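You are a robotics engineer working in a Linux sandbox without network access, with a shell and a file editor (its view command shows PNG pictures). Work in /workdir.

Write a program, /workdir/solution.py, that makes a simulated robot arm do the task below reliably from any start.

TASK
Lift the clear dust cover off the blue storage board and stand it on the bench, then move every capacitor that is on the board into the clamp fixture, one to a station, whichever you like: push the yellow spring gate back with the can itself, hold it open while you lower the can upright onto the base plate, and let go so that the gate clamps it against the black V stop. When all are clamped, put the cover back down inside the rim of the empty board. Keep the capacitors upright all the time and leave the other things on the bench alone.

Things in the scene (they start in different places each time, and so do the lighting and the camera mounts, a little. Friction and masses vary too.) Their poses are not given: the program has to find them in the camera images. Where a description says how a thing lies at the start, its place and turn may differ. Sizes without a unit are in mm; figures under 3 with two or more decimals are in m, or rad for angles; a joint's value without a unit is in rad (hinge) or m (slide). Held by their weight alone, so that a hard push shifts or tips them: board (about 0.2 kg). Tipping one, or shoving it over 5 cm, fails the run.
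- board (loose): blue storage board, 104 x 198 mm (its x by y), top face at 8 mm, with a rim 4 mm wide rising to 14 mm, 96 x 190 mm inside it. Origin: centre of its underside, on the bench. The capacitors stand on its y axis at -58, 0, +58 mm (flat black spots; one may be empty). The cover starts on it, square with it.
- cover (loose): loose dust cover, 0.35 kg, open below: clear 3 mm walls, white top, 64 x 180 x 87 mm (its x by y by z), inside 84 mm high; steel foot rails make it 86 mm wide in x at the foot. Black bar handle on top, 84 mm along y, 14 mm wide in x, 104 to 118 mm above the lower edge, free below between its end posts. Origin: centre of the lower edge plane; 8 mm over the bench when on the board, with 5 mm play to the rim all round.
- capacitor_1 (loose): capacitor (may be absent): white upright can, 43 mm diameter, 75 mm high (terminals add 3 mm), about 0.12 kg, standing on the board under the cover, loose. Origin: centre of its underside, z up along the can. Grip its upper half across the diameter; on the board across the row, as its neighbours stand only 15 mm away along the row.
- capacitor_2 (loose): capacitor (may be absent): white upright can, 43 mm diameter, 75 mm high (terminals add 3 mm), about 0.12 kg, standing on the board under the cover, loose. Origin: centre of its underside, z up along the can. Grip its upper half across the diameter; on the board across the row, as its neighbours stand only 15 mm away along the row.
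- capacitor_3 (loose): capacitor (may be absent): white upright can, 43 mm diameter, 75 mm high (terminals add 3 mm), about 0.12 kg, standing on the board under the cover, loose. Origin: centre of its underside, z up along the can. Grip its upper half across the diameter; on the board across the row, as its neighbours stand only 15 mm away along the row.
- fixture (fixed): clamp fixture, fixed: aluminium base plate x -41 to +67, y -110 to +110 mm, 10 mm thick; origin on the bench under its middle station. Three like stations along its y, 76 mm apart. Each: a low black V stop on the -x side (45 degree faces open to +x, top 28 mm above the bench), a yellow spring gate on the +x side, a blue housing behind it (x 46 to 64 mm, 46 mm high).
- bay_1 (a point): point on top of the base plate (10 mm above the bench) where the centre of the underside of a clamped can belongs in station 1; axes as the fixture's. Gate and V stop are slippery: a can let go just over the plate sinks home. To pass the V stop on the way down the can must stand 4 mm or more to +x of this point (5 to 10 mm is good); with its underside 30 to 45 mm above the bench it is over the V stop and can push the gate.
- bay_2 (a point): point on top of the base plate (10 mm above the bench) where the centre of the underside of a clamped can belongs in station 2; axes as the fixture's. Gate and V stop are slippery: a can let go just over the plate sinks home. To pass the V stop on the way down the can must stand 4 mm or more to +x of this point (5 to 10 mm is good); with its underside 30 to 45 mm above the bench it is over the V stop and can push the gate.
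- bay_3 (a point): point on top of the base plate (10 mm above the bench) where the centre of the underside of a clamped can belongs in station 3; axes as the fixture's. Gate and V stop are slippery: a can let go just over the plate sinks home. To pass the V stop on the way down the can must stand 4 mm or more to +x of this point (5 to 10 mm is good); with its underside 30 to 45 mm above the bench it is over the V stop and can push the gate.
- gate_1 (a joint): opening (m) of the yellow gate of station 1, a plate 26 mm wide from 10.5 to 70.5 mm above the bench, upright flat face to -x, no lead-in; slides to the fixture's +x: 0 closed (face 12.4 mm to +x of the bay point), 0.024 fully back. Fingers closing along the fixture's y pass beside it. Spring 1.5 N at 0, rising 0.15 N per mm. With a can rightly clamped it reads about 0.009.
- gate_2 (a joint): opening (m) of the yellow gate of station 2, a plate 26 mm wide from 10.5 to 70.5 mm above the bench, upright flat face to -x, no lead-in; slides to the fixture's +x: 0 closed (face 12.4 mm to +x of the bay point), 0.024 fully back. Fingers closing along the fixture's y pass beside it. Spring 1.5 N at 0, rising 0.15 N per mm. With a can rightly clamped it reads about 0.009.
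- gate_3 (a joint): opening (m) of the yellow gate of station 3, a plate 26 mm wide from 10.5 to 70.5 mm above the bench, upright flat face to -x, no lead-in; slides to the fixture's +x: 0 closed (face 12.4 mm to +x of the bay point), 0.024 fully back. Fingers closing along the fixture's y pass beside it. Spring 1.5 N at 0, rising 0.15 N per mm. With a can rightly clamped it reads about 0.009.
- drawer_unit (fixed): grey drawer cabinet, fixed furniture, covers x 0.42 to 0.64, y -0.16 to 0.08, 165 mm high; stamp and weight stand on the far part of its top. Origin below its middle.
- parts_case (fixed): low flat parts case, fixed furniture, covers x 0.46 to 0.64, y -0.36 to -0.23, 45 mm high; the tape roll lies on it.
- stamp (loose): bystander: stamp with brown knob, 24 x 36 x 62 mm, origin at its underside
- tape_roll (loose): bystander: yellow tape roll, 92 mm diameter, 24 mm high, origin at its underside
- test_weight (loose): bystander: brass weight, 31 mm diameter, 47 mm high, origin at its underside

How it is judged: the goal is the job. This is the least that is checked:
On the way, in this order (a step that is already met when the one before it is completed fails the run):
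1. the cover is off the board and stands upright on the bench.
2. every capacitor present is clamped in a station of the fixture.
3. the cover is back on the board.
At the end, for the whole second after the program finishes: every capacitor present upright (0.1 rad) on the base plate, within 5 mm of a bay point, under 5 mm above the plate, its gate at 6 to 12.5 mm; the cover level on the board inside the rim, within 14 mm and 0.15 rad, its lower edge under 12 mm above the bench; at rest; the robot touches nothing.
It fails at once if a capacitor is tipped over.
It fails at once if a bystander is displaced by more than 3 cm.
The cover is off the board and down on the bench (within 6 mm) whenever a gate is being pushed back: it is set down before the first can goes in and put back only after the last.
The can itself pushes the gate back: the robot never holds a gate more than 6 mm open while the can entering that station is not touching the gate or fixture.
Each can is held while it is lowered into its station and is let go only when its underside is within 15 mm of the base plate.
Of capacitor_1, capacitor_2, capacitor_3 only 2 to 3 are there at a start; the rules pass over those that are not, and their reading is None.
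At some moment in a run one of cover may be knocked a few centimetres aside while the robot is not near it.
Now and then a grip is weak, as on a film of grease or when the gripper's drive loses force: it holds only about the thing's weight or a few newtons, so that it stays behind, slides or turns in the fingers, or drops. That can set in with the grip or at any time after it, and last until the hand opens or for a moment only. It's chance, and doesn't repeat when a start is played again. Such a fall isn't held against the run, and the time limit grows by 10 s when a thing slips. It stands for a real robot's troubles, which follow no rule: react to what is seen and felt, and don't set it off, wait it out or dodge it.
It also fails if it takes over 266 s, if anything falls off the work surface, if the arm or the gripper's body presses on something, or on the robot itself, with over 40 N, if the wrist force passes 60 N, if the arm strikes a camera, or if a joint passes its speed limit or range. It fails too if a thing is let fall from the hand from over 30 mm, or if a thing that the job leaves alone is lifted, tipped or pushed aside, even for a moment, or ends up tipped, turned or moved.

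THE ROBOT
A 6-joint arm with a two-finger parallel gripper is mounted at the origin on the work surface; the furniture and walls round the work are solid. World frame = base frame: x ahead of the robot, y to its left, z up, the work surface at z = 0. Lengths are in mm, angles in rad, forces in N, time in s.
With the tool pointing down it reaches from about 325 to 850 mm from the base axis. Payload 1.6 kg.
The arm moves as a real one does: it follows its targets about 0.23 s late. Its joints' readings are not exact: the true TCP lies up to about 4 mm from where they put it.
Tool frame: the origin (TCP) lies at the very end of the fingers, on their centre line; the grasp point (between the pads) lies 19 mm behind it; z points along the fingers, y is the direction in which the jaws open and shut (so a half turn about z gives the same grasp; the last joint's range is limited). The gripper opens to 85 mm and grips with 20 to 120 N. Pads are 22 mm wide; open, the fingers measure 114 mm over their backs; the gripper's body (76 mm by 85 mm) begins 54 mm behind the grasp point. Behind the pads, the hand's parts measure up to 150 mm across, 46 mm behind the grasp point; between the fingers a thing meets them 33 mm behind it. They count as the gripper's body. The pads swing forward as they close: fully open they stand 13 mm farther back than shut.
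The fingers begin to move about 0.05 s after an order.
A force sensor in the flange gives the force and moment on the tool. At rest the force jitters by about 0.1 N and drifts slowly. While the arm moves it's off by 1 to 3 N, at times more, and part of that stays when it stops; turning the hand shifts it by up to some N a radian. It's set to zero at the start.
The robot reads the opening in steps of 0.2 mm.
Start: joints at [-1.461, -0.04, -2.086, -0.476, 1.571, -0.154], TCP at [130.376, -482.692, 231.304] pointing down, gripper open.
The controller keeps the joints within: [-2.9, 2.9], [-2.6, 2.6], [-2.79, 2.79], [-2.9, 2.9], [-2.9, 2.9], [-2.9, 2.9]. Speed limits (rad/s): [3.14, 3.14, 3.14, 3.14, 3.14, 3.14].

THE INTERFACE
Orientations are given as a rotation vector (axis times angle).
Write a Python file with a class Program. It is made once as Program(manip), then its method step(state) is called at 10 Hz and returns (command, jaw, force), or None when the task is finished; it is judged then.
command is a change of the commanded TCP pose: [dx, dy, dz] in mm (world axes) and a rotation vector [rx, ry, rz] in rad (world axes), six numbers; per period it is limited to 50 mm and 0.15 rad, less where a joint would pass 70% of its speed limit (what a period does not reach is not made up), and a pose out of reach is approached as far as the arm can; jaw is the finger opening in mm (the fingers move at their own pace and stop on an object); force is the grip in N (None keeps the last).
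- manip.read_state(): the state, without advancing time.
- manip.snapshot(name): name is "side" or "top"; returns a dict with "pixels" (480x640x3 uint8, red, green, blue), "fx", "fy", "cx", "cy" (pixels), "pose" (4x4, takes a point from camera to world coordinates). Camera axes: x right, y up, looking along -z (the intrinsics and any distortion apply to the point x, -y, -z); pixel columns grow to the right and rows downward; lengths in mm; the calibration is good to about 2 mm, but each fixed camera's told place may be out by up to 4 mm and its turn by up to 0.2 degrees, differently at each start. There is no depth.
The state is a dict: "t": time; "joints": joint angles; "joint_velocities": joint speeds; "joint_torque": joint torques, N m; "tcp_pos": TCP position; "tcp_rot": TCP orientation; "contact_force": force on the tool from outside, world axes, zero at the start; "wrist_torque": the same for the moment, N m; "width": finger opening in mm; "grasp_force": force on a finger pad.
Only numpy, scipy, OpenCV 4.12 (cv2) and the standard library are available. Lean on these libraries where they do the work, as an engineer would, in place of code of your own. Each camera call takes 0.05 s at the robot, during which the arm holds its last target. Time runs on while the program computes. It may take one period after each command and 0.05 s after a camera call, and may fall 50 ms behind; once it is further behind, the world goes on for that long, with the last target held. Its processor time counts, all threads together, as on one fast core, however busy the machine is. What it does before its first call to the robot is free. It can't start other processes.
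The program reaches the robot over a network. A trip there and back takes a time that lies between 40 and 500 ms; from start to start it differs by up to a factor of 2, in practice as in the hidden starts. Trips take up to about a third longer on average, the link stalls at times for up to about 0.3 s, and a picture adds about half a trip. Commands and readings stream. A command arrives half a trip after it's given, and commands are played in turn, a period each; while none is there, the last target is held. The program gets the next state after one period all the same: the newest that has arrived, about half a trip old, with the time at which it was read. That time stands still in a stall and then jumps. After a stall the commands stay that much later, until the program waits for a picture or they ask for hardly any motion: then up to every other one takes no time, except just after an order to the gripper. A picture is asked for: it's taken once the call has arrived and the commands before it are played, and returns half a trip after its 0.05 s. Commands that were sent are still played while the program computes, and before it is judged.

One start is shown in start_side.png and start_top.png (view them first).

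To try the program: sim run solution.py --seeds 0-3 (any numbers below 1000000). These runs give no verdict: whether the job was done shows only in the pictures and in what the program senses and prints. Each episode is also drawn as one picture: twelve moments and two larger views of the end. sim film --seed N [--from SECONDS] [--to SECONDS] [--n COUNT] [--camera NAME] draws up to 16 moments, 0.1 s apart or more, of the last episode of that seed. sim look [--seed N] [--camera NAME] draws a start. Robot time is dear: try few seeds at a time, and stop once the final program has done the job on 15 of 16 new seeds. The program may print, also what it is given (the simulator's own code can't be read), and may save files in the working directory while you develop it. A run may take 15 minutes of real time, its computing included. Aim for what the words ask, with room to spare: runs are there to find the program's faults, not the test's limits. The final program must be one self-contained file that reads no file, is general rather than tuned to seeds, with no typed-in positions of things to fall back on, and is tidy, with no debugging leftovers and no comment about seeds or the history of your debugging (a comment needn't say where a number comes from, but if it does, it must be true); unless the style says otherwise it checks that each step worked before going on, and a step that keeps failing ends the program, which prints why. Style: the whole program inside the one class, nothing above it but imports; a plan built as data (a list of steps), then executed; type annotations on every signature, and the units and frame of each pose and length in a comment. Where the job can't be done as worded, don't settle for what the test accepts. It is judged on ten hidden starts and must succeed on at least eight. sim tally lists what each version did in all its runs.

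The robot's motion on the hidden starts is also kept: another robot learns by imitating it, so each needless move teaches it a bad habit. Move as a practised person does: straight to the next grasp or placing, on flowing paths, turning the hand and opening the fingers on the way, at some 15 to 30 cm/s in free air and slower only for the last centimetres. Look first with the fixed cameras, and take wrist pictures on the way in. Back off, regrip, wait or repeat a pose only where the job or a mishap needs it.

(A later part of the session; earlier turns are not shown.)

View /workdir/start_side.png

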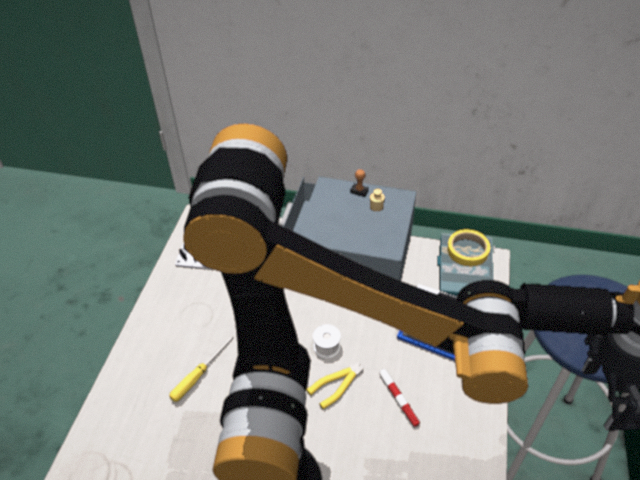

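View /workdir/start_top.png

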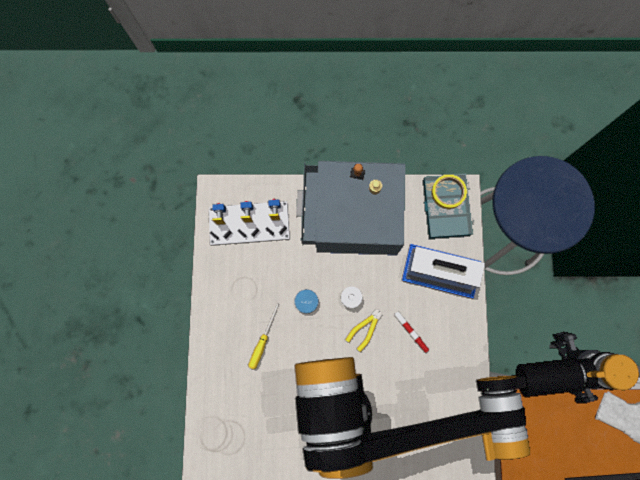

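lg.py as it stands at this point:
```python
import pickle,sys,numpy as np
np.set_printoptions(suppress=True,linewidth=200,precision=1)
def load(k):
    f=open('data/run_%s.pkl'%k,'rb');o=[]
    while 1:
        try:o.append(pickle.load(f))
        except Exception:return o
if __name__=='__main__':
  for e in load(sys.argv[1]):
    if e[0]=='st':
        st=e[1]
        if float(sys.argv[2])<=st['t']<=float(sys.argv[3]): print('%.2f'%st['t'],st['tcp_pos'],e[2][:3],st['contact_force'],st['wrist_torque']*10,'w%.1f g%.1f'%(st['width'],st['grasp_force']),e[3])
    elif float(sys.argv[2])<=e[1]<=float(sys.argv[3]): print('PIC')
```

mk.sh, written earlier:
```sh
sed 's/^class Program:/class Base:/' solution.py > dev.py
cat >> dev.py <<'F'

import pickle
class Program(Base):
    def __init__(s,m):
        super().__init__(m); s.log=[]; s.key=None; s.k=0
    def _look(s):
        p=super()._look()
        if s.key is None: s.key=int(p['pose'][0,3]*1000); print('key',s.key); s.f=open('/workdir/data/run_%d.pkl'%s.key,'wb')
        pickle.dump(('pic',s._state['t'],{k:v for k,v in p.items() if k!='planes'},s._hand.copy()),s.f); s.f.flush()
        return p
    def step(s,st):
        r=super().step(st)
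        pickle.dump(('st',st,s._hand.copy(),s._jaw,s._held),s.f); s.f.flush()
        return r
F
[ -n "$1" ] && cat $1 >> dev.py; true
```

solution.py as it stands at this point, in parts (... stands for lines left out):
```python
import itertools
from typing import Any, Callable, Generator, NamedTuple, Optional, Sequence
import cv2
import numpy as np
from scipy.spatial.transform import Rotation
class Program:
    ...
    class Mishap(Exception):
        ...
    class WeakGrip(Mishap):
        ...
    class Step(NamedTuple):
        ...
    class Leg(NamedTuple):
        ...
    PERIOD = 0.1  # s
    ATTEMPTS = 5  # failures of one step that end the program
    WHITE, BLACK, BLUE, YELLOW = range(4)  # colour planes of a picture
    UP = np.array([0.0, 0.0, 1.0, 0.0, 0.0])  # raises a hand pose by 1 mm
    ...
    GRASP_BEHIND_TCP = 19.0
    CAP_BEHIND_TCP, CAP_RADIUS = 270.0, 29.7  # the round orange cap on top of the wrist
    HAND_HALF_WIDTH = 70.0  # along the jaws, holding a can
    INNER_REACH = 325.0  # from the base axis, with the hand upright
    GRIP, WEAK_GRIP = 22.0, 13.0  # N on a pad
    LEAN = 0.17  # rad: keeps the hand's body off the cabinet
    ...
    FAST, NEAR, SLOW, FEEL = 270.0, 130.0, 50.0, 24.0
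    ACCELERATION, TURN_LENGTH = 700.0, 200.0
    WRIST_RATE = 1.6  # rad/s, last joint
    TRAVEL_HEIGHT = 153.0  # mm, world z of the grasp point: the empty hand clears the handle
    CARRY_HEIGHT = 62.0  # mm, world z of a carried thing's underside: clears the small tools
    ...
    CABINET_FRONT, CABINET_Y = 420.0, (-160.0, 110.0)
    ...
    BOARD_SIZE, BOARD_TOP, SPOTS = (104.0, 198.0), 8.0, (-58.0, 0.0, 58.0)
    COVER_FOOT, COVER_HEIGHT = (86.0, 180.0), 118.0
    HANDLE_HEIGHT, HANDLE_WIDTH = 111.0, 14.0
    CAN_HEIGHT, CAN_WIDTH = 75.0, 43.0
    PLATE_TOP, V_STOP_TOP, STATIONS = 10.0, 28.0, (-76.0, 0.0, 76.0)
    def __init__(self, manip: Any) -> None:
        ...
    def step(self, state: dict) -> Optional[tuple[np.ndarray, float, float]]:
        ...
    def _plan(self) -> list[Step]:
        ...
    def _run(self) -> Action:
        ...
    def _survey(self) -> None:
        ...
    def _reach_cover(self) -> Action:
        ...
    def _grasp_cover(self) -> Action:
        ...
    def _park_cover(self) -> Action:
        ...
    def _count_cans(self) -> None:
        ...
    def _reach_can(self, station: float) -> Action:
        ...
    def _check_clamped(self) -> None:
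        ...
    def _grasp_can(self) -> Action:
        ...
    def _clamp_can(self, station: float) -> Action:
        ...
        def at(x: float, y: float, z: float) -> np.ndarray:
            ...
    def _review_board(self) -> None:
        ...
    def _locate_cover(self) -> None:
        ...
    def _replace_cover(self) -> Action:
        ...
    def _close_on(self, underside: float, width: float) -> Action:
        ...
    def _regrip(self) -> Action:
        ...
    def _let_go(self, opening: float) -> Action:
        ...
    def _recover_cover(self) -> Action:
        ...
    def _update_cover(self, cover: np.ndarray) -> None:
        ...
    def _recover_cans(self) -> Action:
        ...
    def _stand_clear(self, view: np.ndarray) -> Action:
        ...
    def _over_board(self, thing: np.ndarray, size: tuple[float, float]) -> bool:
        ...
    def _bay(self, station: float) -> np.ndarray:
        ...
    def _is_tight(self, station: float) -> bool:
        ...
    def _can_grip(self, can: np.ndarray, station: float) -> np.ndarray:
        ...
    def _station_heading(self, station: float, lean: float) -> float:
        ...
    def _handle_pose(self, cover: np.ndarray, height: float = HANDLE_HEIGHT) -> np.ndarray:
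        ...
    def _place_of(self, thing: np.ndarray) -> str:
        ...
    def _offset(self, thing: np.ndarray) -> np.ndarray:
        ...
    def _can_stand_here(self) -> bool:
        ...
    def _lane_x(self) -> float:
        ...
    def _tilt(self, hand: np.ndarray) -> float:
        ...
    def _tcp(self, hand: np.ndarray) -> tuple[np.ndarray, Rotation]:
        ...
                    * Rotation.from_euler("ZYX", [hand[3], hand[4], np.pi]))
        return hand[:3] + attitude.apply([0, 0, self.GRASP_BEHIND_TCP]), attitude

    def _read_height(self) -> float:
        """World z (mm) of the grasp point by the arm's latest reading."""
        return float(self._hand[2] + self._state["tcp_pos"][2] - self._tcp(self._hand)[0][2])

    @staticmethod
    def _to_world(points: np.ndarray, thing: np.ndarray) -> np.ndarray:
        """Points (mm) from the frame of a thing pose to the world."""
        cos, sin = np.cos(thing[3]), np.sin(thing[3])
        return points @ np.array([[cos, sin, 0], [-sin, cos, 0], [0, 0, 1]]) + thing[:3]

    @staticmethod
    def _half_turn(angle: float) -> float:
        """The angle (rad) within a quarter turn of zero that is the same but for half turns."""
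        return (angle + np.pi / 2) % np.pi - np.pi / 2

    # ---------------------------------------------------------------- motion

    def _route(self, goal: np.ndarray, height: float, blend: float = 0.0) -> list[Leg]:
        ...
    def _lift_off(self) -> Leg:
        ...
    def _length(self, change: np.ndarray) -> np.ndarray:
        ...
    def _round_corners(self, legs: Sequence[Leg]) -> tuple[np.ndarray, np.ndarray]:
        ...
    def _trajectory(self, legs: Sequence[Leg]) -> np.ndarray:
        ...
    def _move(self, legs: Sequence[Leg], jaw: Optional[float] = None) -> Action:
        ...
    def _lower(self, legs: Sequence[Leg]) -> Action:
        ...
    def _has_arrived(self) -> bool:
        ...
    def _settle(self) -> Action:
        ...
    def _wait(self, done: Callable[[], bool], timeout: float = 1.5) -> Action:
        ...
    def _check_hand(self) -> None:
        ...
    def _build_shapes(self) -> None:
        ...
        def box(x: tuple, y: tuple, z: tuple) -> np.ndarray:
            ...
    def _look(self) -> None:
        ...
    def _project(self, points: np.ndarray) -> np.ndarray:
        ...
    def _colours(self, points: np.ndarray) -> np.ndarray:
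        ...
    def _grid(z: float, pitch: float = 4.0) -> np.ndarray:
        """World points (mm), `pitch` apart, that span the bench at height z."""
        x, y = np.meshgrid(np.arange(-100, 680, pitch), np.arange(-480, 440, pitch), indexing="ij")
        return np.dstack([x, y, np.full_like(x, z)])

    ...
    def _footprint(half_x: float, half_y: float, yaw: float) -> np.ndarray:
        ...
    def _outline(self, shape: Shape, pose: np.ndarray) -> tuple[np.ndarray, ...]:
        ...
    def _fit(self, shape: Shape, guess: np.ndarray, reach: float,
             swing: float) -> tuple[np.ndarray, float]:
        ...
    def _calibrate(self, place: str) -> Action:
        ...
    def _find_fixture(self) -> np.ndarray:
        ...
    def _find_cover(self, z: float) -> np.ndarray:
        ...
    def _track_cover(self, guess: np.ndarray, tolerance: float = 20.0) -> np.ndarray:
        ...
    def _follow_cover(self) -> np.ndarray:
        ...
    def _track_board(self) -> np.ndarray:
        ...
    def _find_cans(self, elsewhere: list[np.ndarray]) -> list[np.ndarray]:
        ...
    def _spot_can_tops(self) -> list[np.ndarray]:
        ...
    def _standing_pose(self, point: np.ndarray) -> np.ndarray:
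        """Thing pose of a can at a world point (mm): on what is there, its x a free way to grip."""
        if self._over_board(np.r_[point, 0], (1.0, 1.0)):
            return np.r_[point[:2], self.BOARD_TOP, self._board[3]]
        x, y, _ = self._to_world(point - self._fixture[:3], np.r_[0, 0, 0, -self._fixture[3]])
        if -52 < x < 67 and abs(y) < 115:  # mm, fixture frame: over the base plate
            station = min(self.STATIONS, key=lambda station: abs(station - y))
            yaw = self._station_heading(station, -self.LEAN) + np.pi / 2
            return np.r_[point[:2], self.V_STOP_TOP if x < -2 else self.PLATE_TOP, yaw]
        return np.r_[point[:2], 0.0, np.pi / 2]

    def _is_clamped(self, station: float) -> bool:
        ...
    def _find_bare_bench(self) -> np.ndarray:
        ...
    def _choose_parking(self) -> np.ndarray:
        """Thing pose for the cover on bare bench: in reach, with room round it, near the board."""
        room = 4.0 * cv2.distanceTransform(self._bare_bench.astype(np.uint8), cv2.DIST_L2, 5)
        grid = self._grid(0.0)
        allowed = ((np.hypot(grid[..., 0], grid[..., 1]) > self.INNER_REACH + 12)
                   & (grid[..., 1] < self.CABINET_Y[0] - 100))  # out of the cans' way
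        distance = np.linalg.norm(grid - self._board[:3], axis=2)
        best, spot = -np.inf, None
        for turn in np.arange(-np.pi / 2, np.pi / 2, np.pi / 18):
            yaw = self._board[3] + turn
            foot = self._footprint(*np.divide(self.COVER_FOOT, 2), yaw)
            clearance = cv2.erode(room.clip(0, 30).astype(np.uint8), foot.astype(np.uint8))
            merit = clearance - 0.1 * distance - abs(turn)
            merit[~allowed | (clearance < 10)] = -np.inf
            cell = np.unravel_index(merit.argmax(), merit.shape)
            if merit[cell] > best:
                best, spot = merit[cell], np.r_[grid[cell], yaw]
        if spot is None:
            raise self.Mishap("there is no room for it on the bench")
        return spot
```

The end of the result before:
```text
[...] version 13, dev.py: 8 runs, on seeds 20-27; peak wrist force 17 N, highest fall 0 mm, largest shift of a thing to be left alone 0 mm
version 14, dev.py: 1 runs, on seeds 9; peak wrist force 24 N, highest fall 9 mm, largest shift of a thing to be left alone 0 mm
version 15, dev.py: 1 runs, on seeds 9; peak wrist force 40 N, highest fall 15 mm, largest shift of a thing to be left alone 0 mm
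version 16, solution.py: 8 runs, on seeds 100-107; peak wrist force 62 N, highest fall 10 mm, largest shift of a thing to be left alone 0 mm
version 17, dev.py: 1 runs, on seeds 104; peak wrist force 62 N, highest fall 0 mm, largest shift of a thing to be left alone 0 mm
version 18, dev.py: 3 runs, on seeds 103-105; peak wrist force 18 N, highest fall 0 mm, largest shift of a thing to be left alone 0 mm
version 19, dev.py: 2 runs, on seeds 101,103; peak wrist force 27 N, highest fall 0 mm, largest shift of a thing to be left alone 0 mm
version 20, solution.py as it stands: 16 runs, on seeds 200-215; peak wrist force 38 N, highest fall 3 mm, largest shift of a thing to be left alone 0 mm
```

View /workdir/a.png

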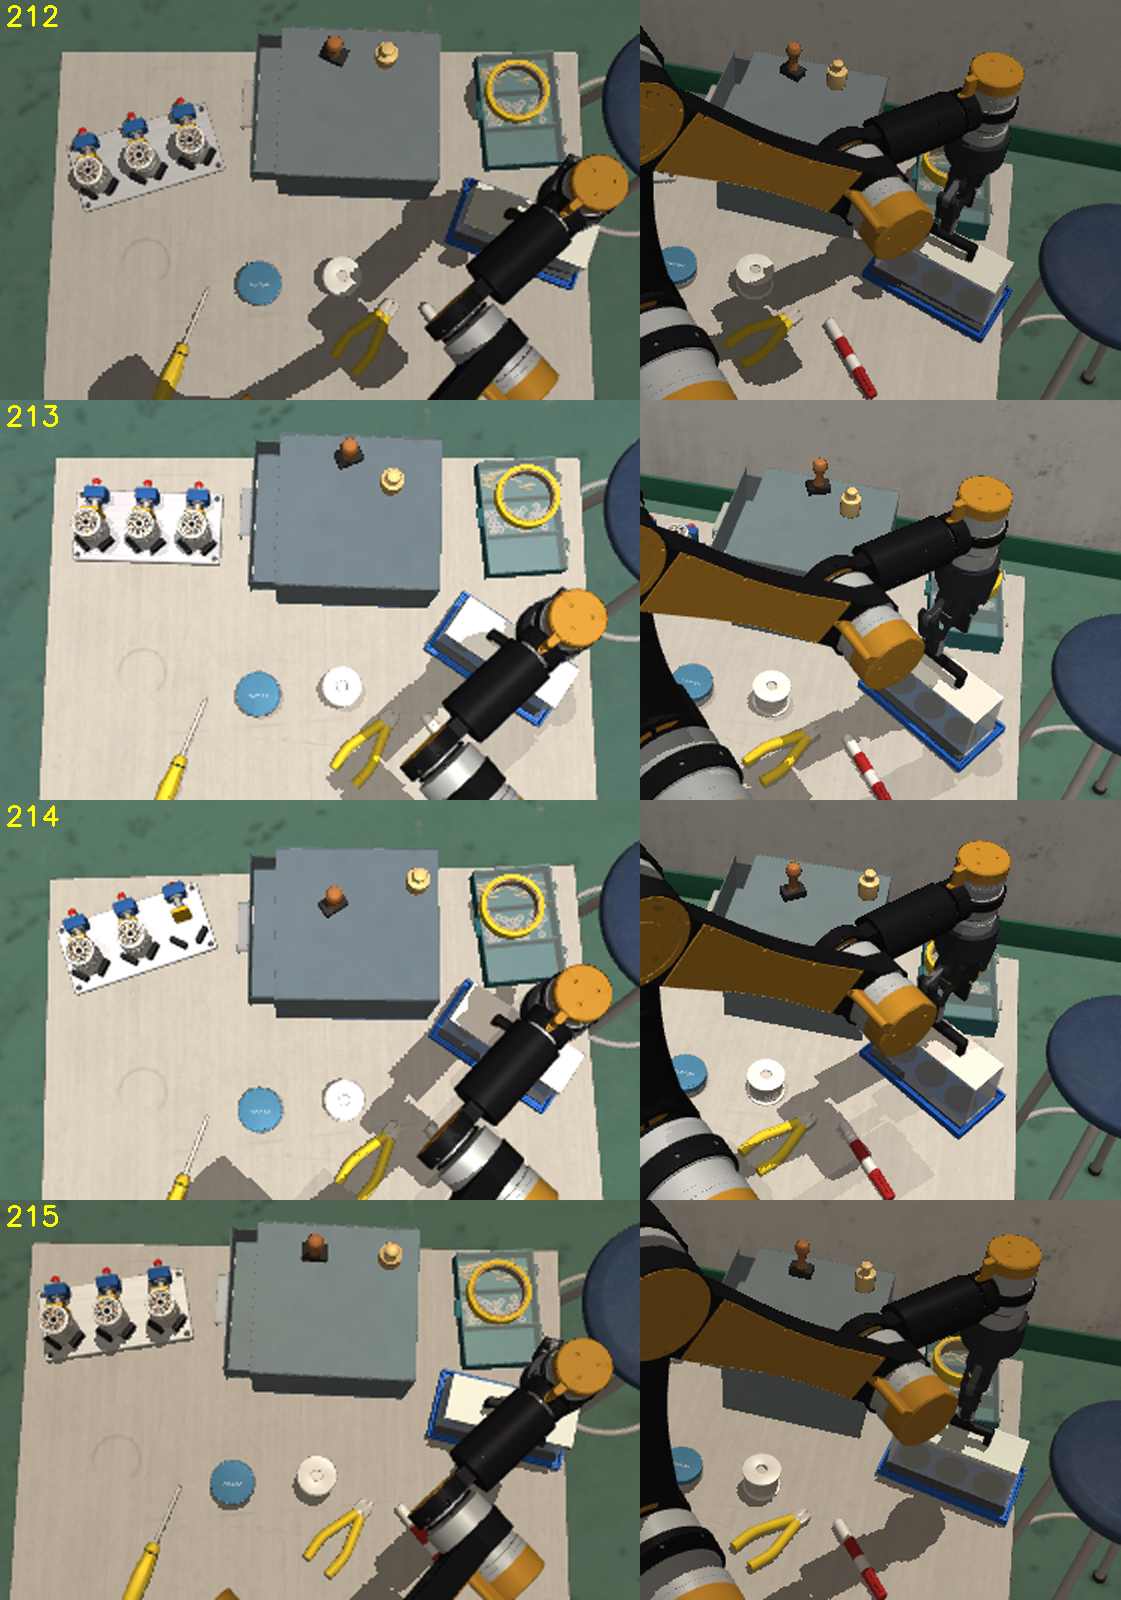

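```bash
cd /workdir; sh mk.sh; sim run dev.py --seeds 215 | tee o.txt; k=$(grep -o 'key [0-9]*' o.txt | cut -d' ' -f2); python3 lg.py $k 9.2 11.2
```

```text
seed 215: stopped at 36.03 s: the force at the wrist passed 60 N (36.03 s, 0.19 s of it while the program computed)
  peaks (forces smoothed over 0.04 s; joint_speed as a share of its limit): {'wrist_N': 62.8, 'joint_speed': 0.35}
  printed:
    key 194681
    4.2 s: could not park the cover: it slipped out of the fingers.
seed 215 drawn, picture: /workdir/pics/film_72_215.png
1 run
9.26 [ 208.3 -307.2  202.1] [ 179.3 -306.7  156.9] [ 5.2 -3.5 -3. ] [ 0.  -0.4 -0.9] w13.4 g28.1 0.0
9.36 [ 195.9 -308.   191.3] [ 179.3 -306.7  141.8] [ 5.3 -3.6 -2.9] [-0.3  0.2 -0.9] w13.4 g28.2 0.0
9.46 [ 188.  -309.   175.6] [ 179.3 -306.7  133.6] [ 4.7 -4.6 -2.5] [-0.5  0.4 -0.8] w13.4 g28.1 0.0
9.56 [ 183.7 -309.3  157.1] [ 179.3 -306.7  130.7] [ 2.4 -4.6 -3.9] [-0.5  0.  -0.7] w13.4 g28.1 0.0
9.67 [ 181.3 -309.1  139.2] [ 179.3 -306.7  128.4] [ 3.9 -4.7 -4.4] [-0.6 -0.5 -0.8] w13.4 g28.1 0.0
9.76 [ 180.3 -308.6  128.1] [ 179.3 -306.7  126. ] [ 4.6 -4.3 -3.8] [-0.5 -0.5 -0.7] w13.4 g28.1 0.0
9.85 [ 179.8 -308.3  120.9] [ 179.3 -306.7  123.6] [ 4.5 -4.2 -4.5] [-0.5 -0.7 -0.8] w13.4 g28.1 0.0
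9.96 [ 179.5 -308.2  115.4] [ 179.3 -306.7  121.3] [ 4.3 -4.5 -4.2] [-0.6 -0.7 -0.7] w13.4 g28.1 0.0
10.06 [ 179.4 -307.9  111.5] [ 179.3 -306.7  118.9] [ 4.4 -4.5 -4.3] [-0.4 -0.6 -0.7] w13.4 g28.1 0.0
10.16 [ 179.4 -307.7  108.3] [ 179.3 -306.7  116.5] [ 4.4 -4.2 -4.5] [-0.5 -0.6 -0.7] w13.4 g28.1 0.0
10.26 [ 179.4 -307.5  105.4] [ 179.3 -306.7  114.2] [ 4.5 -4.4 -3.7] [-0.5 -0.7 -0.7] w13.4 g28.1 0.0
10.37 [ 179.4 -307.4  102.6] [ 179.3 -306.7  112.7] [ 4.4 -4.  -3.8] [-0.5 -0.7 -0.8] w13.4 g28.1 0.0
10.47 [ 179.4 -307.4  100.1] [ 179.3 -306.7  112.7] [ 4.6 -3.9 -3.9] [-0.6 -0.5 -0.7] w13.4 g28.1 0.0
10.56 [ 179.3 -307.3   97.9] [ 179.3 -306.7  112.7] [ 4.8 -4.2 -3.9] [-0.5 -0.6 -0.7] w13.4 g28.1 0.0
10.67 [ 179.3 -307.2   96. ] [ 179.3 -306.7  112.7] [ 4.  -4.7 -3.5] [-0.4 -0.6 -0.7] w13.4 g28.1 0.0
10.76 [ 179.3 -307.2   95.1] [ 179.3 -306.7  112.7] [ 4.4 -4.5 -4. ] [-0.4 -0.6 -0.6] w13.4 g28.1 50.0
PIC
10.86 [ 179.4 -307.2   94.6] [ 179.3 -306.7  116. ] [ 4.5 -4.7 -3.7] [-0.6 -0.6 -0.8] w13.4 g28.1 50.0
11.12 [ 179.5 -307.6   94.7] [ 179.3 -306.7  125.9] [ 4.3 -4.9  0.7] [-0.5 -0.6 -0.8] w46.6 g0.0 50.0
```

```bash
cd /workdir; python3 lg.py 194681 28 36.2; python3 - <<'E'
import lg
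st=[e for e in lg.load(194681) if e[0]=='st']
for i in range(1,len(st)):
    if st[i][4] and not st[i-1][4]:
        print(st[i][1]['t'],[ (round(e[1]['t'],2),round(e[1]['width'],1),round(e[1]['grasp_force'],1)) for e in st[i-2:i+7]])
E
sim film --seed 215 --from 30 --to 36 --n 12 --camera top; cp pics/$(ls -t pics | head -1) a.png
```

View /workdir/a.png

```text
28.02 [343.8 103.7 104.1] [362.8 192.4 121.6] [-2.5 -3.1 -1.2] [-0.8 -1.1  0.1] w41.8 g22.4 0.0
28.12 [344.4 127.3 104.3] [381.6 209.8 121.6] [-4.5 -3.  -0.6] [-0.6 -0.8  0.1] w41.8 g22.4 0.0
28.23 [347.6 149.7 104.4] [404.7 223.7 121.6] [-4.1 -3.4 -1.2] [-0.3 -0.7 -0.1] w41.8 g22.4 0.0
28.32 [355.4 170.6 104.8] [426.3 235.8 121.6] [-3.6 -4.1 -0.6] [-0.4 -0.6 -0.1] w41.8 g22.4 0.0
28.43 [368.4 189.7 105.2] [441.8 244.6 121.6] [-5.  -3.4  0.9] [-0.  -0.4 -0.2] w41.8 g22.4 0.0
28.53 [387.2 208.2 105.6] [453.5 250.6 121.6] [-5.1 -5.  -0.4] [ 0.  -0.7 -0.3] w41.8 g22.4 0.0
28.63 [406.1 222.2 105.6] [465.5 255.6 121.6] [-3.5 -3.2 -1.1] [ 0.  -1.1 -0.2] w41.8 g22.4 0.0
28.73 [421.9 232.6 105.5] [477.8 259.4 121.6] [-3.9 -3.9 -0.2] [-0.1 -1.2 -0.1] w41.8 g22.4 0.0
28.83 [438.  241.8 105.2] [489.5 262.  121.6] [-4.2 -4.4 -0.8] [ 0.  -1.1 -0.2] w41.8 g22.4 0.0
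28.93 [450.4 247.7 105. ] [495.7 263.1 121.4] [-3.7 -4.2 -0.2] [-0.2 -0.9 -0.1] w41.8 g22.5 0.0
29.02 [463.1 253.  104.9] [500.3 263.9 119.9] [-4.6 -3.9 -0.4] [-0.  -1.  -0.3] w41.8 g22.5 0.0
29.12 [474.6 257.  104.8] [503.7 264.5 116.4] [-4.3 -3.8 -1.3] [-0.2 -1.3 -0.2] w41.8 g22.5 0.0
29.23 [483.7 259.7 104.5] [505.1 264.8 111.6] [-3.5 -4.2 -0.6] [-0.  -1.1 -0.1] w41.8 g22.5 0.0
29.33 [491.1 261.5 102.9] [505.2 264.8 106.7] [-3.8 -3.2  0.1] [-0.3 -1.1 -0.2] w41.8 g22.5 0.0
29.43 [495.7 262.4 100. ] [506.3 265.  101.9] [-4.2 -4.3 -0.3] [-0.3 -1.1 -0.3] w41.8 g22.5 0.0
29.52 [498.5 262.6  96.4] [510.6 265.8 100. ] [-4.2 -3.9  0.5] [-0.3 -1.  -0.2] w41.8 g22.5 0.0
29.63 [500.6 263.1  91.8] [515.5 266.7  99.5] [-3.9 -4.5  0.1] [-0.3 -1.1 -0.2] w41.8 g22.5 0.0
29.73 [502.4 263.6  87.5] [520.4 267.6  99.3] [-3.7 -4.5 -0.9] [-0.3 -0.9 -0.2] w41.8 g22.5 0.0
29.82 [505.  264.2  84.8] [525.3 268.4  99. ] [-4.  -4.  -0.7] [-0.2 -0.8 -0.2] w41.8 g22.5 0.0
29.93 [508.9 265.2  83. ] [530.1 269.3  98.8] [-4.5 -4.  -0.8] [-0.2 -0.9 -0.1] w41.8 g22.5 0.0
30.02 [513.7 266.3  82.4] [532.9 269.8  97.6] [-5.7 -5.3  0.4] [-1.3  2.9 -0.1] w41.8 g22.5 0.0
30.12 [517.2 267.5  81.3] [533.8 270.   94.6] [-5.8 -5.  -0.8] [-1.6  3.6 -0.1] w41.8 g22.5 0.0
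30.23 [520.9 269.   80.8] [533.8 270.   91.5] [-6.3 -4.5  0.3] [-1.1  5.  -0.2] w41.8 g22.5 0.0
30.32 [524.8 269.2  80.1] [533.8 270.   88.4] [-7.5 -4.8  0.2] [-1.1  5.9 -0.1] w41.8 g22.5 0.0
30.43 [527.4 269.1  78.5] [533.8 270.   85.3] [-7.5 -5.   0.2] [-1.5  6.3 -0.2] w41.8 g22.5 0.0
30.52 [528.5 268.9  75.9] [533.5 269.9  82.2] [-7.6 -4.3  0.4] [-1.5  6.7 -0.2] w41.8 g22.5 0.0
30.62 [529.5 268.9  73.3] [532.6 269.8  79.2] [-8.2 -4.   0.7] [-1.8  6.9 -0.1] w41.8 g22.5 0.0
30.72 [530.3 269.   71. ] [531.6 269.6  76.3] [-7.8 -4.1  0.8] [-1.7  7.1 -0.2] w41.8 g22.5 0.0
30.83 [531.4 269.3  68.4] [530.6 269.4  73.3] [-7.3 -4.6  0.7] [-1.8  7.3 -0.1] w41.8 g22.5 0.0
30.93 [531.  269.1  65.5] [529.8 269.3  71.1] [-7.3 -4.3  0.4] [-1.6  7.1 -0.2] w41.8 g22.5 0.0
31.02 [530.  268.8  62.2] [529.8 269.3  71.1] [-7.5 -4.6  0.4] [-1.5  6.8 -0.2] w41.8 g22.5 0.0
31.07 [529.6 268.6  60.6] [529.8 269.3  71.1] [-7.2 -4.4  0. ] [-1.6  6.5 -0.1] w41.8 g22.5 0.0
31.07 [529.6 268.6  60.6] [529.8 269.3  71.1] [-7.2 -4.4  0. ] [-1.6  6.5 -0.1] w41.8 g22.5 0.0
31.32 [527.6 267.9  54.6] [529.8 269.3  71.1] [-7.2 -4.2  0.8] [-1.5  6.1 -0.2] w41.8 g22.5 58.0
PIC
31.43 [527.3 267.8  53.7] [529.8 269.3  74.7] [-7.3 -4.2  0.5] [-1.5  5.9 -0.3] w41.8 g22.5 58.0
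31.71 [528.  267.1  53.6] [529.8 269.3  85. ] [-3.4 -3.3  0.6] [-0.2 -0.7 -0.2] w58.1 g0.0 58.0
31.82 [527.8 267.5  53.6] [529.8 269.3 102.3] [-3.5 -3.7  0.6] [-0.2 -0.9 -0.2] w58.1 g0.0 58.0
31.90 [526.5 267.3  54.2] [529.8 269.3 123.9] [-3.2 -4.1 -0.1] [-0.2 -0.8 -0.1] w58.1 g0.0 58.0
32.01 [525.5 267.   60.8] [528.8 268.8 139.7] [-4.5 -3.  -0.7] [-0.2 -0.6 -0.3] w58.1 g0.0 58.0
32.11 [526.3 267.2  74. ] [523.5 266.5 148.8] [-4.1 -4.2 -0.4] [-0.2 -0.8 -0.1] w58.1 g0.0 66.0
32.21 [526.8 267.2  90.3] [513.  262.  152.8] [-3.4 -4.3 -0.4] [-0.3 -0.8 -0.1] w58.1 g0.0 66.0
32.31 [526.  266.9 106. ] [495.9 254.7 153. ] [-2.5 -4.5  0.8] [-0.2 -0.9 -0.1] w65.7 g0.0 66.0
32.41 [523.1 265.7 119.2] [472.9 244.8 153. ] [-2.5 -3.8  0.8] [-0.  -1.1 -0.2] w66.0 g0.0 66.0
32.52 [514.8 262.7 128.4] [448.3 234.3 153. ] [-2.9 -2.8  1.6] [ 0.  -1.  -0.1] w66.0 g0.0 66.0
32.61 [502.2 257.6 132. ] [423.7 223.8 153. ] [-3.  -4.3  1.1] [-0.3 -1.  -0.1] w66.0 g0.0 66.0
32.71 [484.2 250.  134.1] [399.2 213.2 153. ] [-2.3 -3.   0.4] [-0.1 -1.1 -0. ] w66.0 g0.0 66.0
32.82 [461.2 240.2 135.5] [375.9 200.9 153. ] [-3.4 -4.   0.6] [-0.1 -0.8 -0.1] w66.0 g0.0 66.0
32.91 [440.1 231.2 136.2] [359.4 185.3 153. ] [-3.4 -3.   0.6] [-0.3 -0.8 -0.1] w66.0 g0.0 66.0
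33.02 [414.4 219.8 136.7] [349.2 166.6 153. ] [-3.2 -3.6  0.8] [-0.2 -0.7 -0.1] w66.0 g0.0 66.0
33.11 [393.1 210.3 137. ] [345.1 145.  153. ] [-4.3 -2.3  0.3] [ 0.6 -0.2 -0.1] w66.0 g0.0 66.0
33.22 [373.  194.6 137.1] [345. 121. 153.] [-3.6 -3.2  1. ] [-0.2 -0.4 -0.2] w66.0 g0.0 66.0
33.32 [360.  177.8 137.3] [345.   96.8 153. ] [-3.7 -2.5  1.1] [-0.1 -0.4 -0.1] w66.0 g0.0 66.0
33.41 [352.3 160.2 137. ] [345.   72.6 153. ] [-3.2 -2.6  0.4] [-0.1 -0.4 -0. ] w66.0 g0.0 66.0
33.52 [347.8 136.7 136.7] [345.   48.3 153. ] [-3.2 -3.  -0.1] [-0.2 -0.7 -0. ] w66.0 g0.0 66.0
33.61 [346.2 115.8 136.5] [345.   24.1 153. ] [-3.6 -0.9 -0.3] [-0.5 -0.5  0.1] w66.0 g0.0 66.0
33.71 [345.4  92.6 136.3] [345.   -0.2 153. ] [-2.5 -0.9  0.3] [-0.4 -0.7  0. ] w66.0 g0.0 66.0
33.82 [345.3  67.1 136.2] [345.  -24.4 153. ] [-1.1 -0.3  0.2] [-0.6 -0.6  0. ] w66.0 g0.0 66.0
33.91 [345.1  45.5 135.9] [345.  -48.6 153. ] [-1.5 -1.3  0.5] [-0.7 -0.7  0.1] w66.0 g0.0 66.0
34.02 [345.   20.3 135.6] [345.  -72.9 153. ] [-2.2 -2.2  0.5] [-0.9 -0.6  0.1] w66.0 g0.0 66.0
34.11 [345.3  -0.8 135.6] [345.  -97.1 153. ] [-0.2 -2.   0.8] [-0.8 -0.4 -0.1] w66.0 g0.0 66.0
34.22 [345.9 -26.3 136. ] [ 345.  -121.3  153. ] [-1.8  0.6  1.2] [-1.  -0.5  0.1] w66.0 g0.0 66.0
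34.32 [346.4 -50.1 136.2] [ 345.  -145.6  153. ] [-0.8 -0.   0.7] [-1.1 -0.5  0. ] w66.0 g0.0 66.0
34.41 [345.9 -71.6 135.2] [ 345.2 -170.5  153. ] [-0.9 -0.7 -1.3] [-1.1 -0.1  0. ] w66.0 g0.0 66.0
34.51 [346.  -95.3 134.9] [ 345.9 -197.2  153. ] [0.3 0.7 0.3] [-1.  -0.3 -0.1] w66.0 g0.0 66.0
34.61 [ 346.5 -119.5  135. ] [ 347.2 -223.9  153. ] [0.4 0.8 0.9] [-1.  -0.1 -0.1] w66.0 g0.0 66.0
34.72 [ 347.2 -146.2  135.1] [ 349.  -250.5  153. ] [0.9 0.1 1.2] [-0.9  0.1 -0.1] w66.0 g0.0 66.0
34.81 [ 348.1 -169.6  135.2] [ 351.1 -277.2  153. ] [1.9 1.6 1.9] [-0.9  0.2 -0.2] w66.0 g0.0 66.0
34.91 [ 349.3 -195.6  135.5] [ 353.2 -303.6  153. ] [1.6 0.2 0.6] [-1.1  0.1 -0.2] w66.0 g0.0 66.0
35.01 [ 350.8 -222.1  135.7] [ 354.9 -325.1  152.8] [ 2.7 -1.8 -0.4] [-1.2  0.  -0.3] w66.0 g0.0 66.0
35.11 [ 352.8 -248.6  136. ] [ 356.  -339.4  148.5] [2.6 0.3 0.3] [-1.   0.2 -0.2] w66.0 g0.0 66.0
35.21 [ 354.9 -275.1  136.5] [ 356.7 -347.9  139.3] [ 3.2 -1.2  1.1] [-1.1 -0.  -0.2] w66.0 g0.0 66.0
35.31 [ 356.  -299.2  136. ] [ 357.  -351.6  124. ] [ 2.9 -1.4  1.4] [-1.3  0.1 -0.2] w66.0 g0.0 66.0
35.41 [ 356.9 -317.8  133. ] [ 357.  -351.7  105.2] [ 3.2 -0.4  0.4] [-1.4  0.2 -0.3] w66.0 g0.0 66.0
35.52 [ 357.7 -332.4  126. ] [ 357.  -351.7   91.7] [ 3.6 -0.5  1.2] [-1.2  0.3 -0.3] w66.0 g0.0 66.0
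35.61 [ 358.3 -340.4  115.9] [ 357.  -351.7   78.8] [ 3.2 -1.1  2.5] [-1.2  0.2 -0.3] w66.0 g0.0 66.0
35.71 [ 359.1 -346.   102.7] [ 357.  -351.7   68.5] [ 1.9 -0.4  0.7] [-1.2  0.1 -0.4] w66.0 g0.0 66.0
35.81 [ 359.5 -348.5   88.6] [ 357.  -351.7   65. ] [ 2.6 -0.9  0.3] [-1.   0.3 -0.2] w66.0 g0.0 66.0
3.3583 [(3.17, 40.4, 0.0), (3.27, 25.6, 0.0), (3.36, 13.4, 30.5), (3.47, 13.4, 29.7), (3.57, 13.4, 29.1), (3.67, 13.6, 21.1), (3.77, 13.6, 19.5), (3.88, 13.6, 17.4), (3.97, 13.6, 14.6)]
7.2667 [(7.06, 39.2, 0.0), (7.16, 24.1, 0.0), (7.27, 13.4, 29.7), (7.36, 13.4, 29.9), (7.46, 13.4, 29.8), (7.56, 13.4, 29.0), (7.66, 13.4, 28.1), (7.76, 13.4, 28.1), (7.87, 13.4, 28.1)]
13.5167 [(13.32, 66.0, 0.0), (13.42, 56.6, 0.0), (13.52, 41.8, 21.9), (13.54, 41.8, 22.6), (13.54, 41.8, 22.6), (13.82, 41.8, 23.2), (13.91, 41.8, 23.2), (14.03, 41.8, 22.0), (14.12, 41.8, 22.4)]
25.3333 [(25.12, 66.0, 0.0), (25.23, 55.4, 0.0), (25.33, 41.8, 22.5), (25.43, 41.8, 23.2), (25.52, 41.8, 23.2), (25.62, 41.8, 22.2), (25.73, 41.8, 22.4), (25.82, 41.8, 22.4), (25.93, 41.8, 22.4)]
picture: /workdir/pics/part_10_215.png
```

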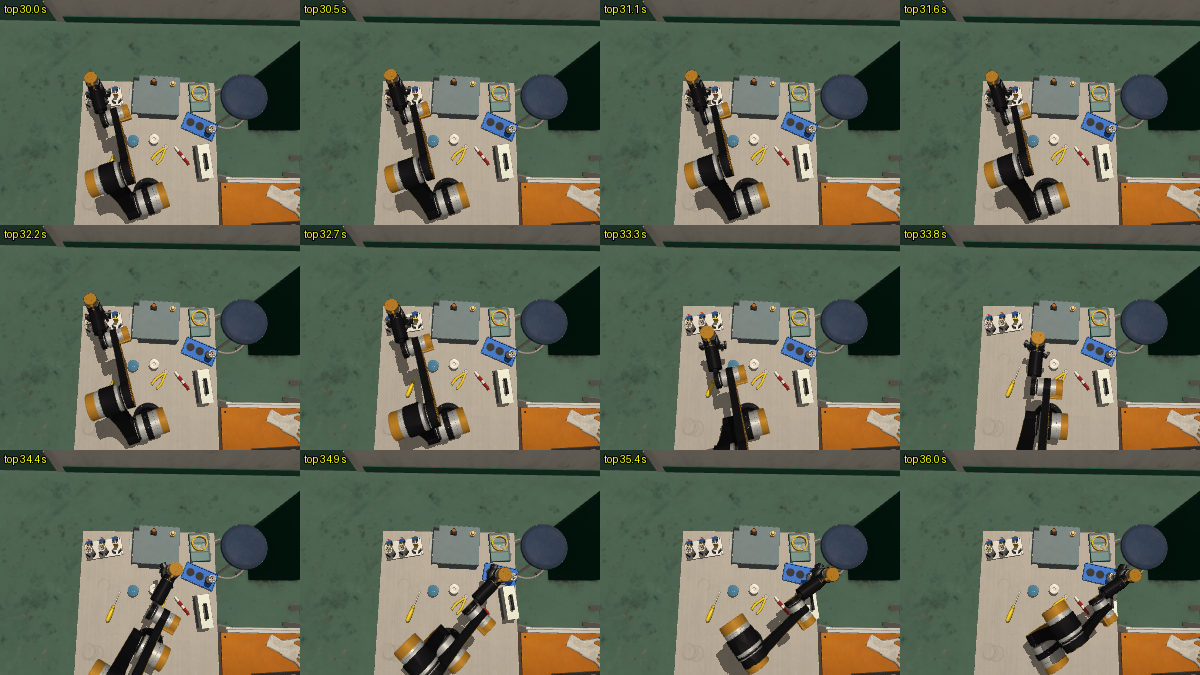

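```bash
cd /workdir; cat > t5.py <<'E'
import lg,off,numpy as np,glob,os,cv2
P=off.P
def gap(c,b):
    A=cv2.boxPoints(((c[0],c[1]),(86,180),np.degrees(c[3])));B=cv2.boxPoints(((b[0],b[1]),(104,198),np.degrees(b[3])))
    return min(min(-cv2.pointPolygonTest(B,tuple(map(float,p)),True) for p in A),min(-cv2.pointPolygonTest(A,tuple(map(float,p)),True) for p in B))
if __name__=='__main__':
  for f in sorted(glob.glob('data/run_*'),key=os.path.getmtime)[-26:]:
    pics=[e for e in lg.load(f[9:-4]) if e[0]=='pic']
    if len(pics)<5: continue
    off.look(pics[0][2]);B=P._find_cover(8.);cs=[]
    for e in pics[2:]:
        if e[3][1]>0:
            off.look(e[2])
            try: cs.append(P._find_cover(0.))
            except Exception: pass
    if cs: print(f[9:-4],B[:2].round(),cs[0].round(1),'gap %.0f'%gap(cs[0],B),'moved',(cs[-1]-cs[0]).round(1))
E
python3 t5.py
python3 - <<'E'
import sys;sys.path.insert(0,'/workdir')
import lg,off,numpy as np,cv2
P=off.P;ev=[e for e in lg.load(194681) if e[0]=='pic']
off.look(ev[0][2]);P._board=P._find_cover(8.)*[1,1,0,1];P._bare_bench=P._find_bare_bench()
off.look(ev[1][2]);g=P._grid(0.);P._bare_bench|=P._find_bare_bench()&(np.arctan2(g[...,1],g[...,0])<np.arctan2(ev[1][3][1],ev[1][3][0])-.55)
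off.look(ev[-3][2]);im=P._colours(g).astype(np.uint8)[::-1,::-1,::-1];m=P._bare_bench[::-1,::-1]
cv2.imwrite('/workdir/a.png',cv2.resize(np.hstack([im,np.dstack([m*255]*3).astype(np.uint8)]),None,fx=3,fy=3,interpolation=0))
print([ (y,g[0,np.nonzero(P._bare_bench[i])[0].min(),1]) for i,y in ((25,0),(50,100),(70,180)) if P._bare_bench[i].any()])
E
```

View /workdir/a.png

```text
207527 [ 373. -256.] [ 112.7 -286.3    0.     1.5] gap 97 moved [0. 0. 0. 0.]
186918 [ 380. -269.] [ 192.  -274.     0.    -1.5] gap 11 moved [0. 0. 0. 0.]
193735 [ 379. -288.] [ 191.7 -307.     0.     1.5] gap 28 moved [0.3 0.  0.  0. ]
183283 [ 351. -249.] [ 136.  -313.3    0.    -1.5] gap 27 moved [-15.7  31.    0.   -0.1]
205062 [ 342. -267.] [ 124.7 -315.7    0.    -1.5] gap 26 moved [0. 0. 0. 0.]
181314 [ 369. -264.] [ 254.3 -265.4    0.    -0.3] gap 13 moved [  5.4 -53.3   0.    0.1]
183685 [ 388. -260.] [ 264.7 -262.3    0.    -0.2] gap 25 moved [-78.  -34.7   0.   -0.3]
207484 [ 371. -263.] [ 161.3 -302.7    0.    -1.6] gap 24 moved [0. 0. 0. 0.]
211251 [ 376. -300.] [ 190.4 -312.7    0.    -1.4] gap 27 moved [0. 0. 0. 0.]
208587 [ 376. -253.] [ 183.7 -315.3    0.    -1.5] gap 24 moved [0. 0. 0. 0.]
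203918 [ 372. -259.] [ 171.3 -298.7    0.    -1.6] gap 26 moved [-51.3 -74.3   0.   -0. ]
188457 [ 385. -257.] [ 176.7 -308.7    0.    -1.6] gap 22 moved [-78.1  -1.6   0.    0. ]
204327 [ 376. -282.] [ 184.7 -299.4    0.    -1.5] gap 25 moved [ 0.  -0.3  0.  -0. ]
192441 [ 382. -264.] [ 185.3 -309.3    0.    -1.6] gap 24 moved [ 0.  -0.3  0.   0. ]
187282 [ 356. -291.] [ 167.7 -309.3    0.     1.5] gap 27 moved [ 0.  0.  0. -0.]
185622 [ 379. -282.] [ 235.  -325.3    0.     1.4] gap -17 moved [-0.7  0.3  0.   0. ]
177610 [ 392. -251.] [ 204.3 -308.     0.    -1.6] gap 26 moved [97.1 24.7  0.   0.9]
180858 [ 330. -273.] [ 123.  -316.6    0.    -1.5] gap 24 moved [-74.3  45.9   0.   -0.1]
190883 [ 378. -282.] [ 179.7 -298.     0.    -1.6] gap 25 moved [-53.3  30.    0.    3.1]
191610 [ 364. -267.] [ 177.  -299.     0.     1.5] gap 25 moved [0. 0. 0. 0.]
186356 [ 361. -265.] [ 153.7 -308.3    0.    -1.5] gap 24 moved [-65.7  27.    0.   -0. ]
194681 [ 379. -295.] [ 179.3 -304.     0.    -1.4] gap 30 moved [ 0.  0.  0. -0.]
[(0, np.float64(-424.0)), (100, np.float64(-436.0)), (180, np.float64(-388.0))]
```

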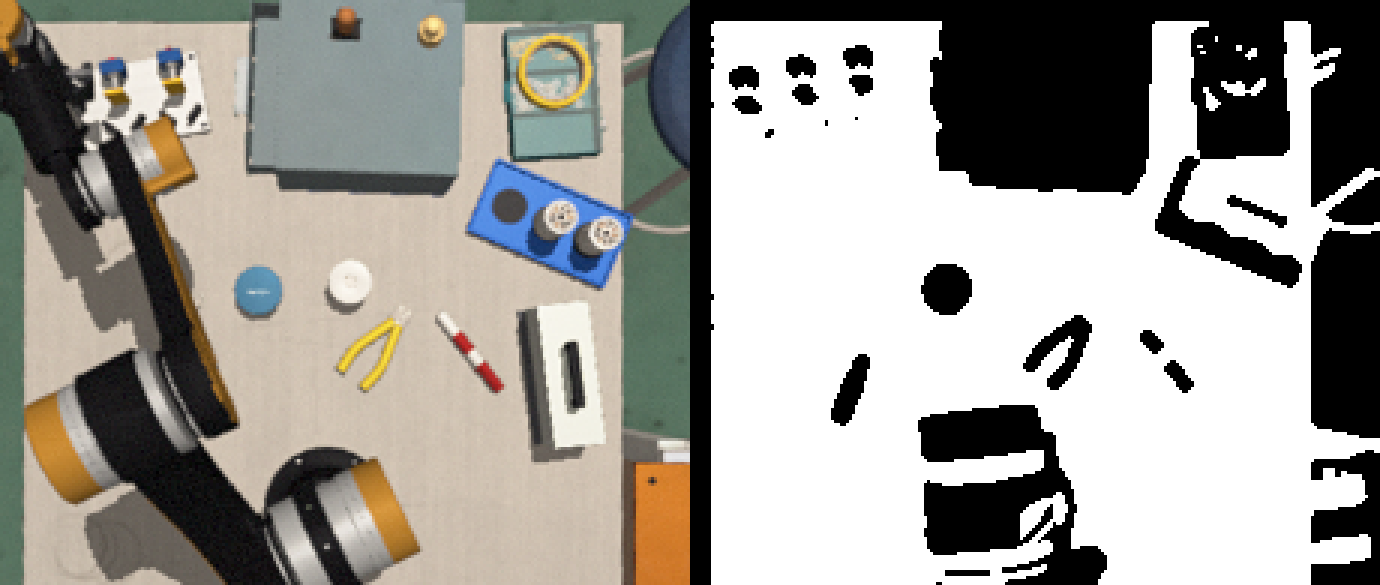

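```bash
cd /workdir; cp solution.py sol_v20.py; python3 - <<'E'
s=open('solution.py').read()
def rep(a,b):
    global s
    assert s.count(a)==1,a
    s=s.replace(a,b)
rep('''        """Thing pose for the cover on bare bench: in reach, with room round it, near the board."""
        room = 4.0 * cv2.distanceTransform(self._bare_bench.astype(np.uint8), cv2.DIST_L2, 5)
        grid = self._grid(0.0)
        allowed = ((np.hypot(grid[..., 0], grid[..., 1]) > self.INNER_REACH + 12)
''','''        """Thing pose for the cover on bare bench, in reach and with room round it.

        It is near the board, but not so near that a knock would drive it into the board.
        """
        grid = self._grid(0.0)
        by_board = np.abs(self._to_local(grid, self._board)[..., :2]) - np.divide(self.BOARD_SIZE, 2)
        free = self._bare_bench & (by_board.max(axis=2) > 62)
        room = 4.0 * cv2.distanceTransform(free.astype(np.uint8), cv2.DIST_L2, 5)  # mm
        allowed = ((np.hypot(grid[..., 0], grid[..., 1]) > self.INNER_REACH - 10)
''')
rep("by_board = np.abs(self._to_local(grid, self._board)[..., :2]) - np.divide(self.BOARD_SIZE, 2)","gap = np.abs(self._to_local(grid, self._board)[..., :2]) - np.divide(self.BOARD_SIZE, 2)")
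rep("by_board.max","gap.max")
rep("room.clip(0, 30)","room.clip(0, 20)")
rep("self._to_world(point - self._fixture[:3], np.r_[0, 0, 0, -self._fixture[3]])","self._to_local(point, self._fixture)")
rep('''    @staticmethod
    def _half_turn(''','''    def _to_local(self, points: np.ndarray, thing: np.ndarray) -> np.ndarray:
        """Points (mm) from the world to the frame of a thing pose."""
        return self._to_world(points - thing[:3], np.r_[0, 0, 0, -thing[3]])

    @staticmethod
    def _half_turn(''')
rep("np.arange(-100, 680, pitch)","np.arange(-160, 680, pitch)")
open('solution.py','w').write(s)
E
awk 'length>100' solution.py
cat > t6.py <<'E'
import lg,off,numpy as np,glob,os,time
from t5 import gap
P=off.P
for f in sorted(glob.glob('data/run_*'),key=os.path.getmtime)[-26:]:
    ev=[e for e in lg.load(f[9:-4]) if e[0]=='pic']
    if len(ev)<5: continue
    off.look(ev[0][2]);P._fixture=P._find_fixture();P._board=P._find_cover(8.)*[1,1,0,1];P._bare_bench=P._find_bare_bench()
    off.look(ev[1][2]);g=P._grid(0.);P._bare_bench|=P._find_bare_bench()&(np.arctan2(g[...,1],g[...,0])<np.arctan2(ev[1][3][1],ev[1][3][0])-.55)
    t=time.process_time();c=P._choose_parking();print(f[9:-4],P._board[:2].round(),c,'r %.0f gap %.0f'%(np.hypot(*c[:2]),gap(c,P._board)),'%.2f'%(time.process_time()-t))
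E
python3 t6.py
```

```text
205704 [ 347. -265.] [  72.    -308.       0.      -1.676] r 316 gap 97 0.06
189939 [ 369. -258.] [  76.    -308.       0.      -1.529] r 317 gap 101 0.06
207527 [ 373. -256.] [ 128.    -288.       0.      -1.855] r 315 gap 84 0.06
186918 [ 380. -269.] [ 108.    -296.       0.      -1.911] r 315 gap 89 0.08
193735 [ 379. -288.] [ 148.    -292.       0.      -1.832] r 327 gap 81 0.06
183283 [ 351. -249.] [  60.    -312.       0.      -1.638] r 318 gap 102 0.08
205062 [ 342. -267.] [  48.   -312.      0.     -1.52] r 316 gap 102 0.08
181314 [ 369. -264.] [ 124.    -292.       0.      -1.898] r 317 gap 82 0.07
183685 [ 388. -260.] [ 152.    -292.       0.      -1.772] r 329 gap 83 0.08
207484 [ 371. -263.] [  88.    -304.       0.      -1.766] r 316 gap 97 0.08
211251 [ 376. -300.] [ 148.    -300.       0.      -1.782] r 335 gap 81 0.06
208587 [ 376. -253.] [ 132.    -292.       0.      -1.848] r 320 gap 82 0.08
203918 [ 372. -259.] [ 112.    -296.       0.      -1.962] r 316 gap 84 0.08
188457 [ 385. -257.] [ 104.   -300.      0.     -1.77] r 318 gap 94 0.08
204327 [ 376. -282.] [ 136.    -288.       0.      -1.885] r 318 gap 85 0.08
192441 [ 382. -264.] [ 132.    -292.       0.      -1.919] r 320 gap 84 0.08
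187282 [ 356. -291.] [ 120.    -292.       0.      -1.862] r 316 gap 84 0.08
185622 [ 379. -282.] [ 144.    -288.       0.      -1.855] r 322 gap 82 0.09
177610 [ 392. -251.] [ 152.    -292.       0.      -1.799] r 329 gap 83 0.08
180858 [ 330. -273.] [  72.    -308.       0.      -0.991] r 316 gap 80 0.07
190883 [ 378. -282.] [ 128.    -288.       0.      -1.982] r 315 gap 85 0.08
191610 [ 364. -267.] [ 124.    -292.       0.      -1.838] r 317 gap 83 0.07
186356 [ 361. -265.] [  84.   -304.      0.     -1.71] r 315 gap 96 0.07
194681 [ 379. -295.] [ 136.    -296.       0.      -1.969] r 326 gap 82 0.07
```

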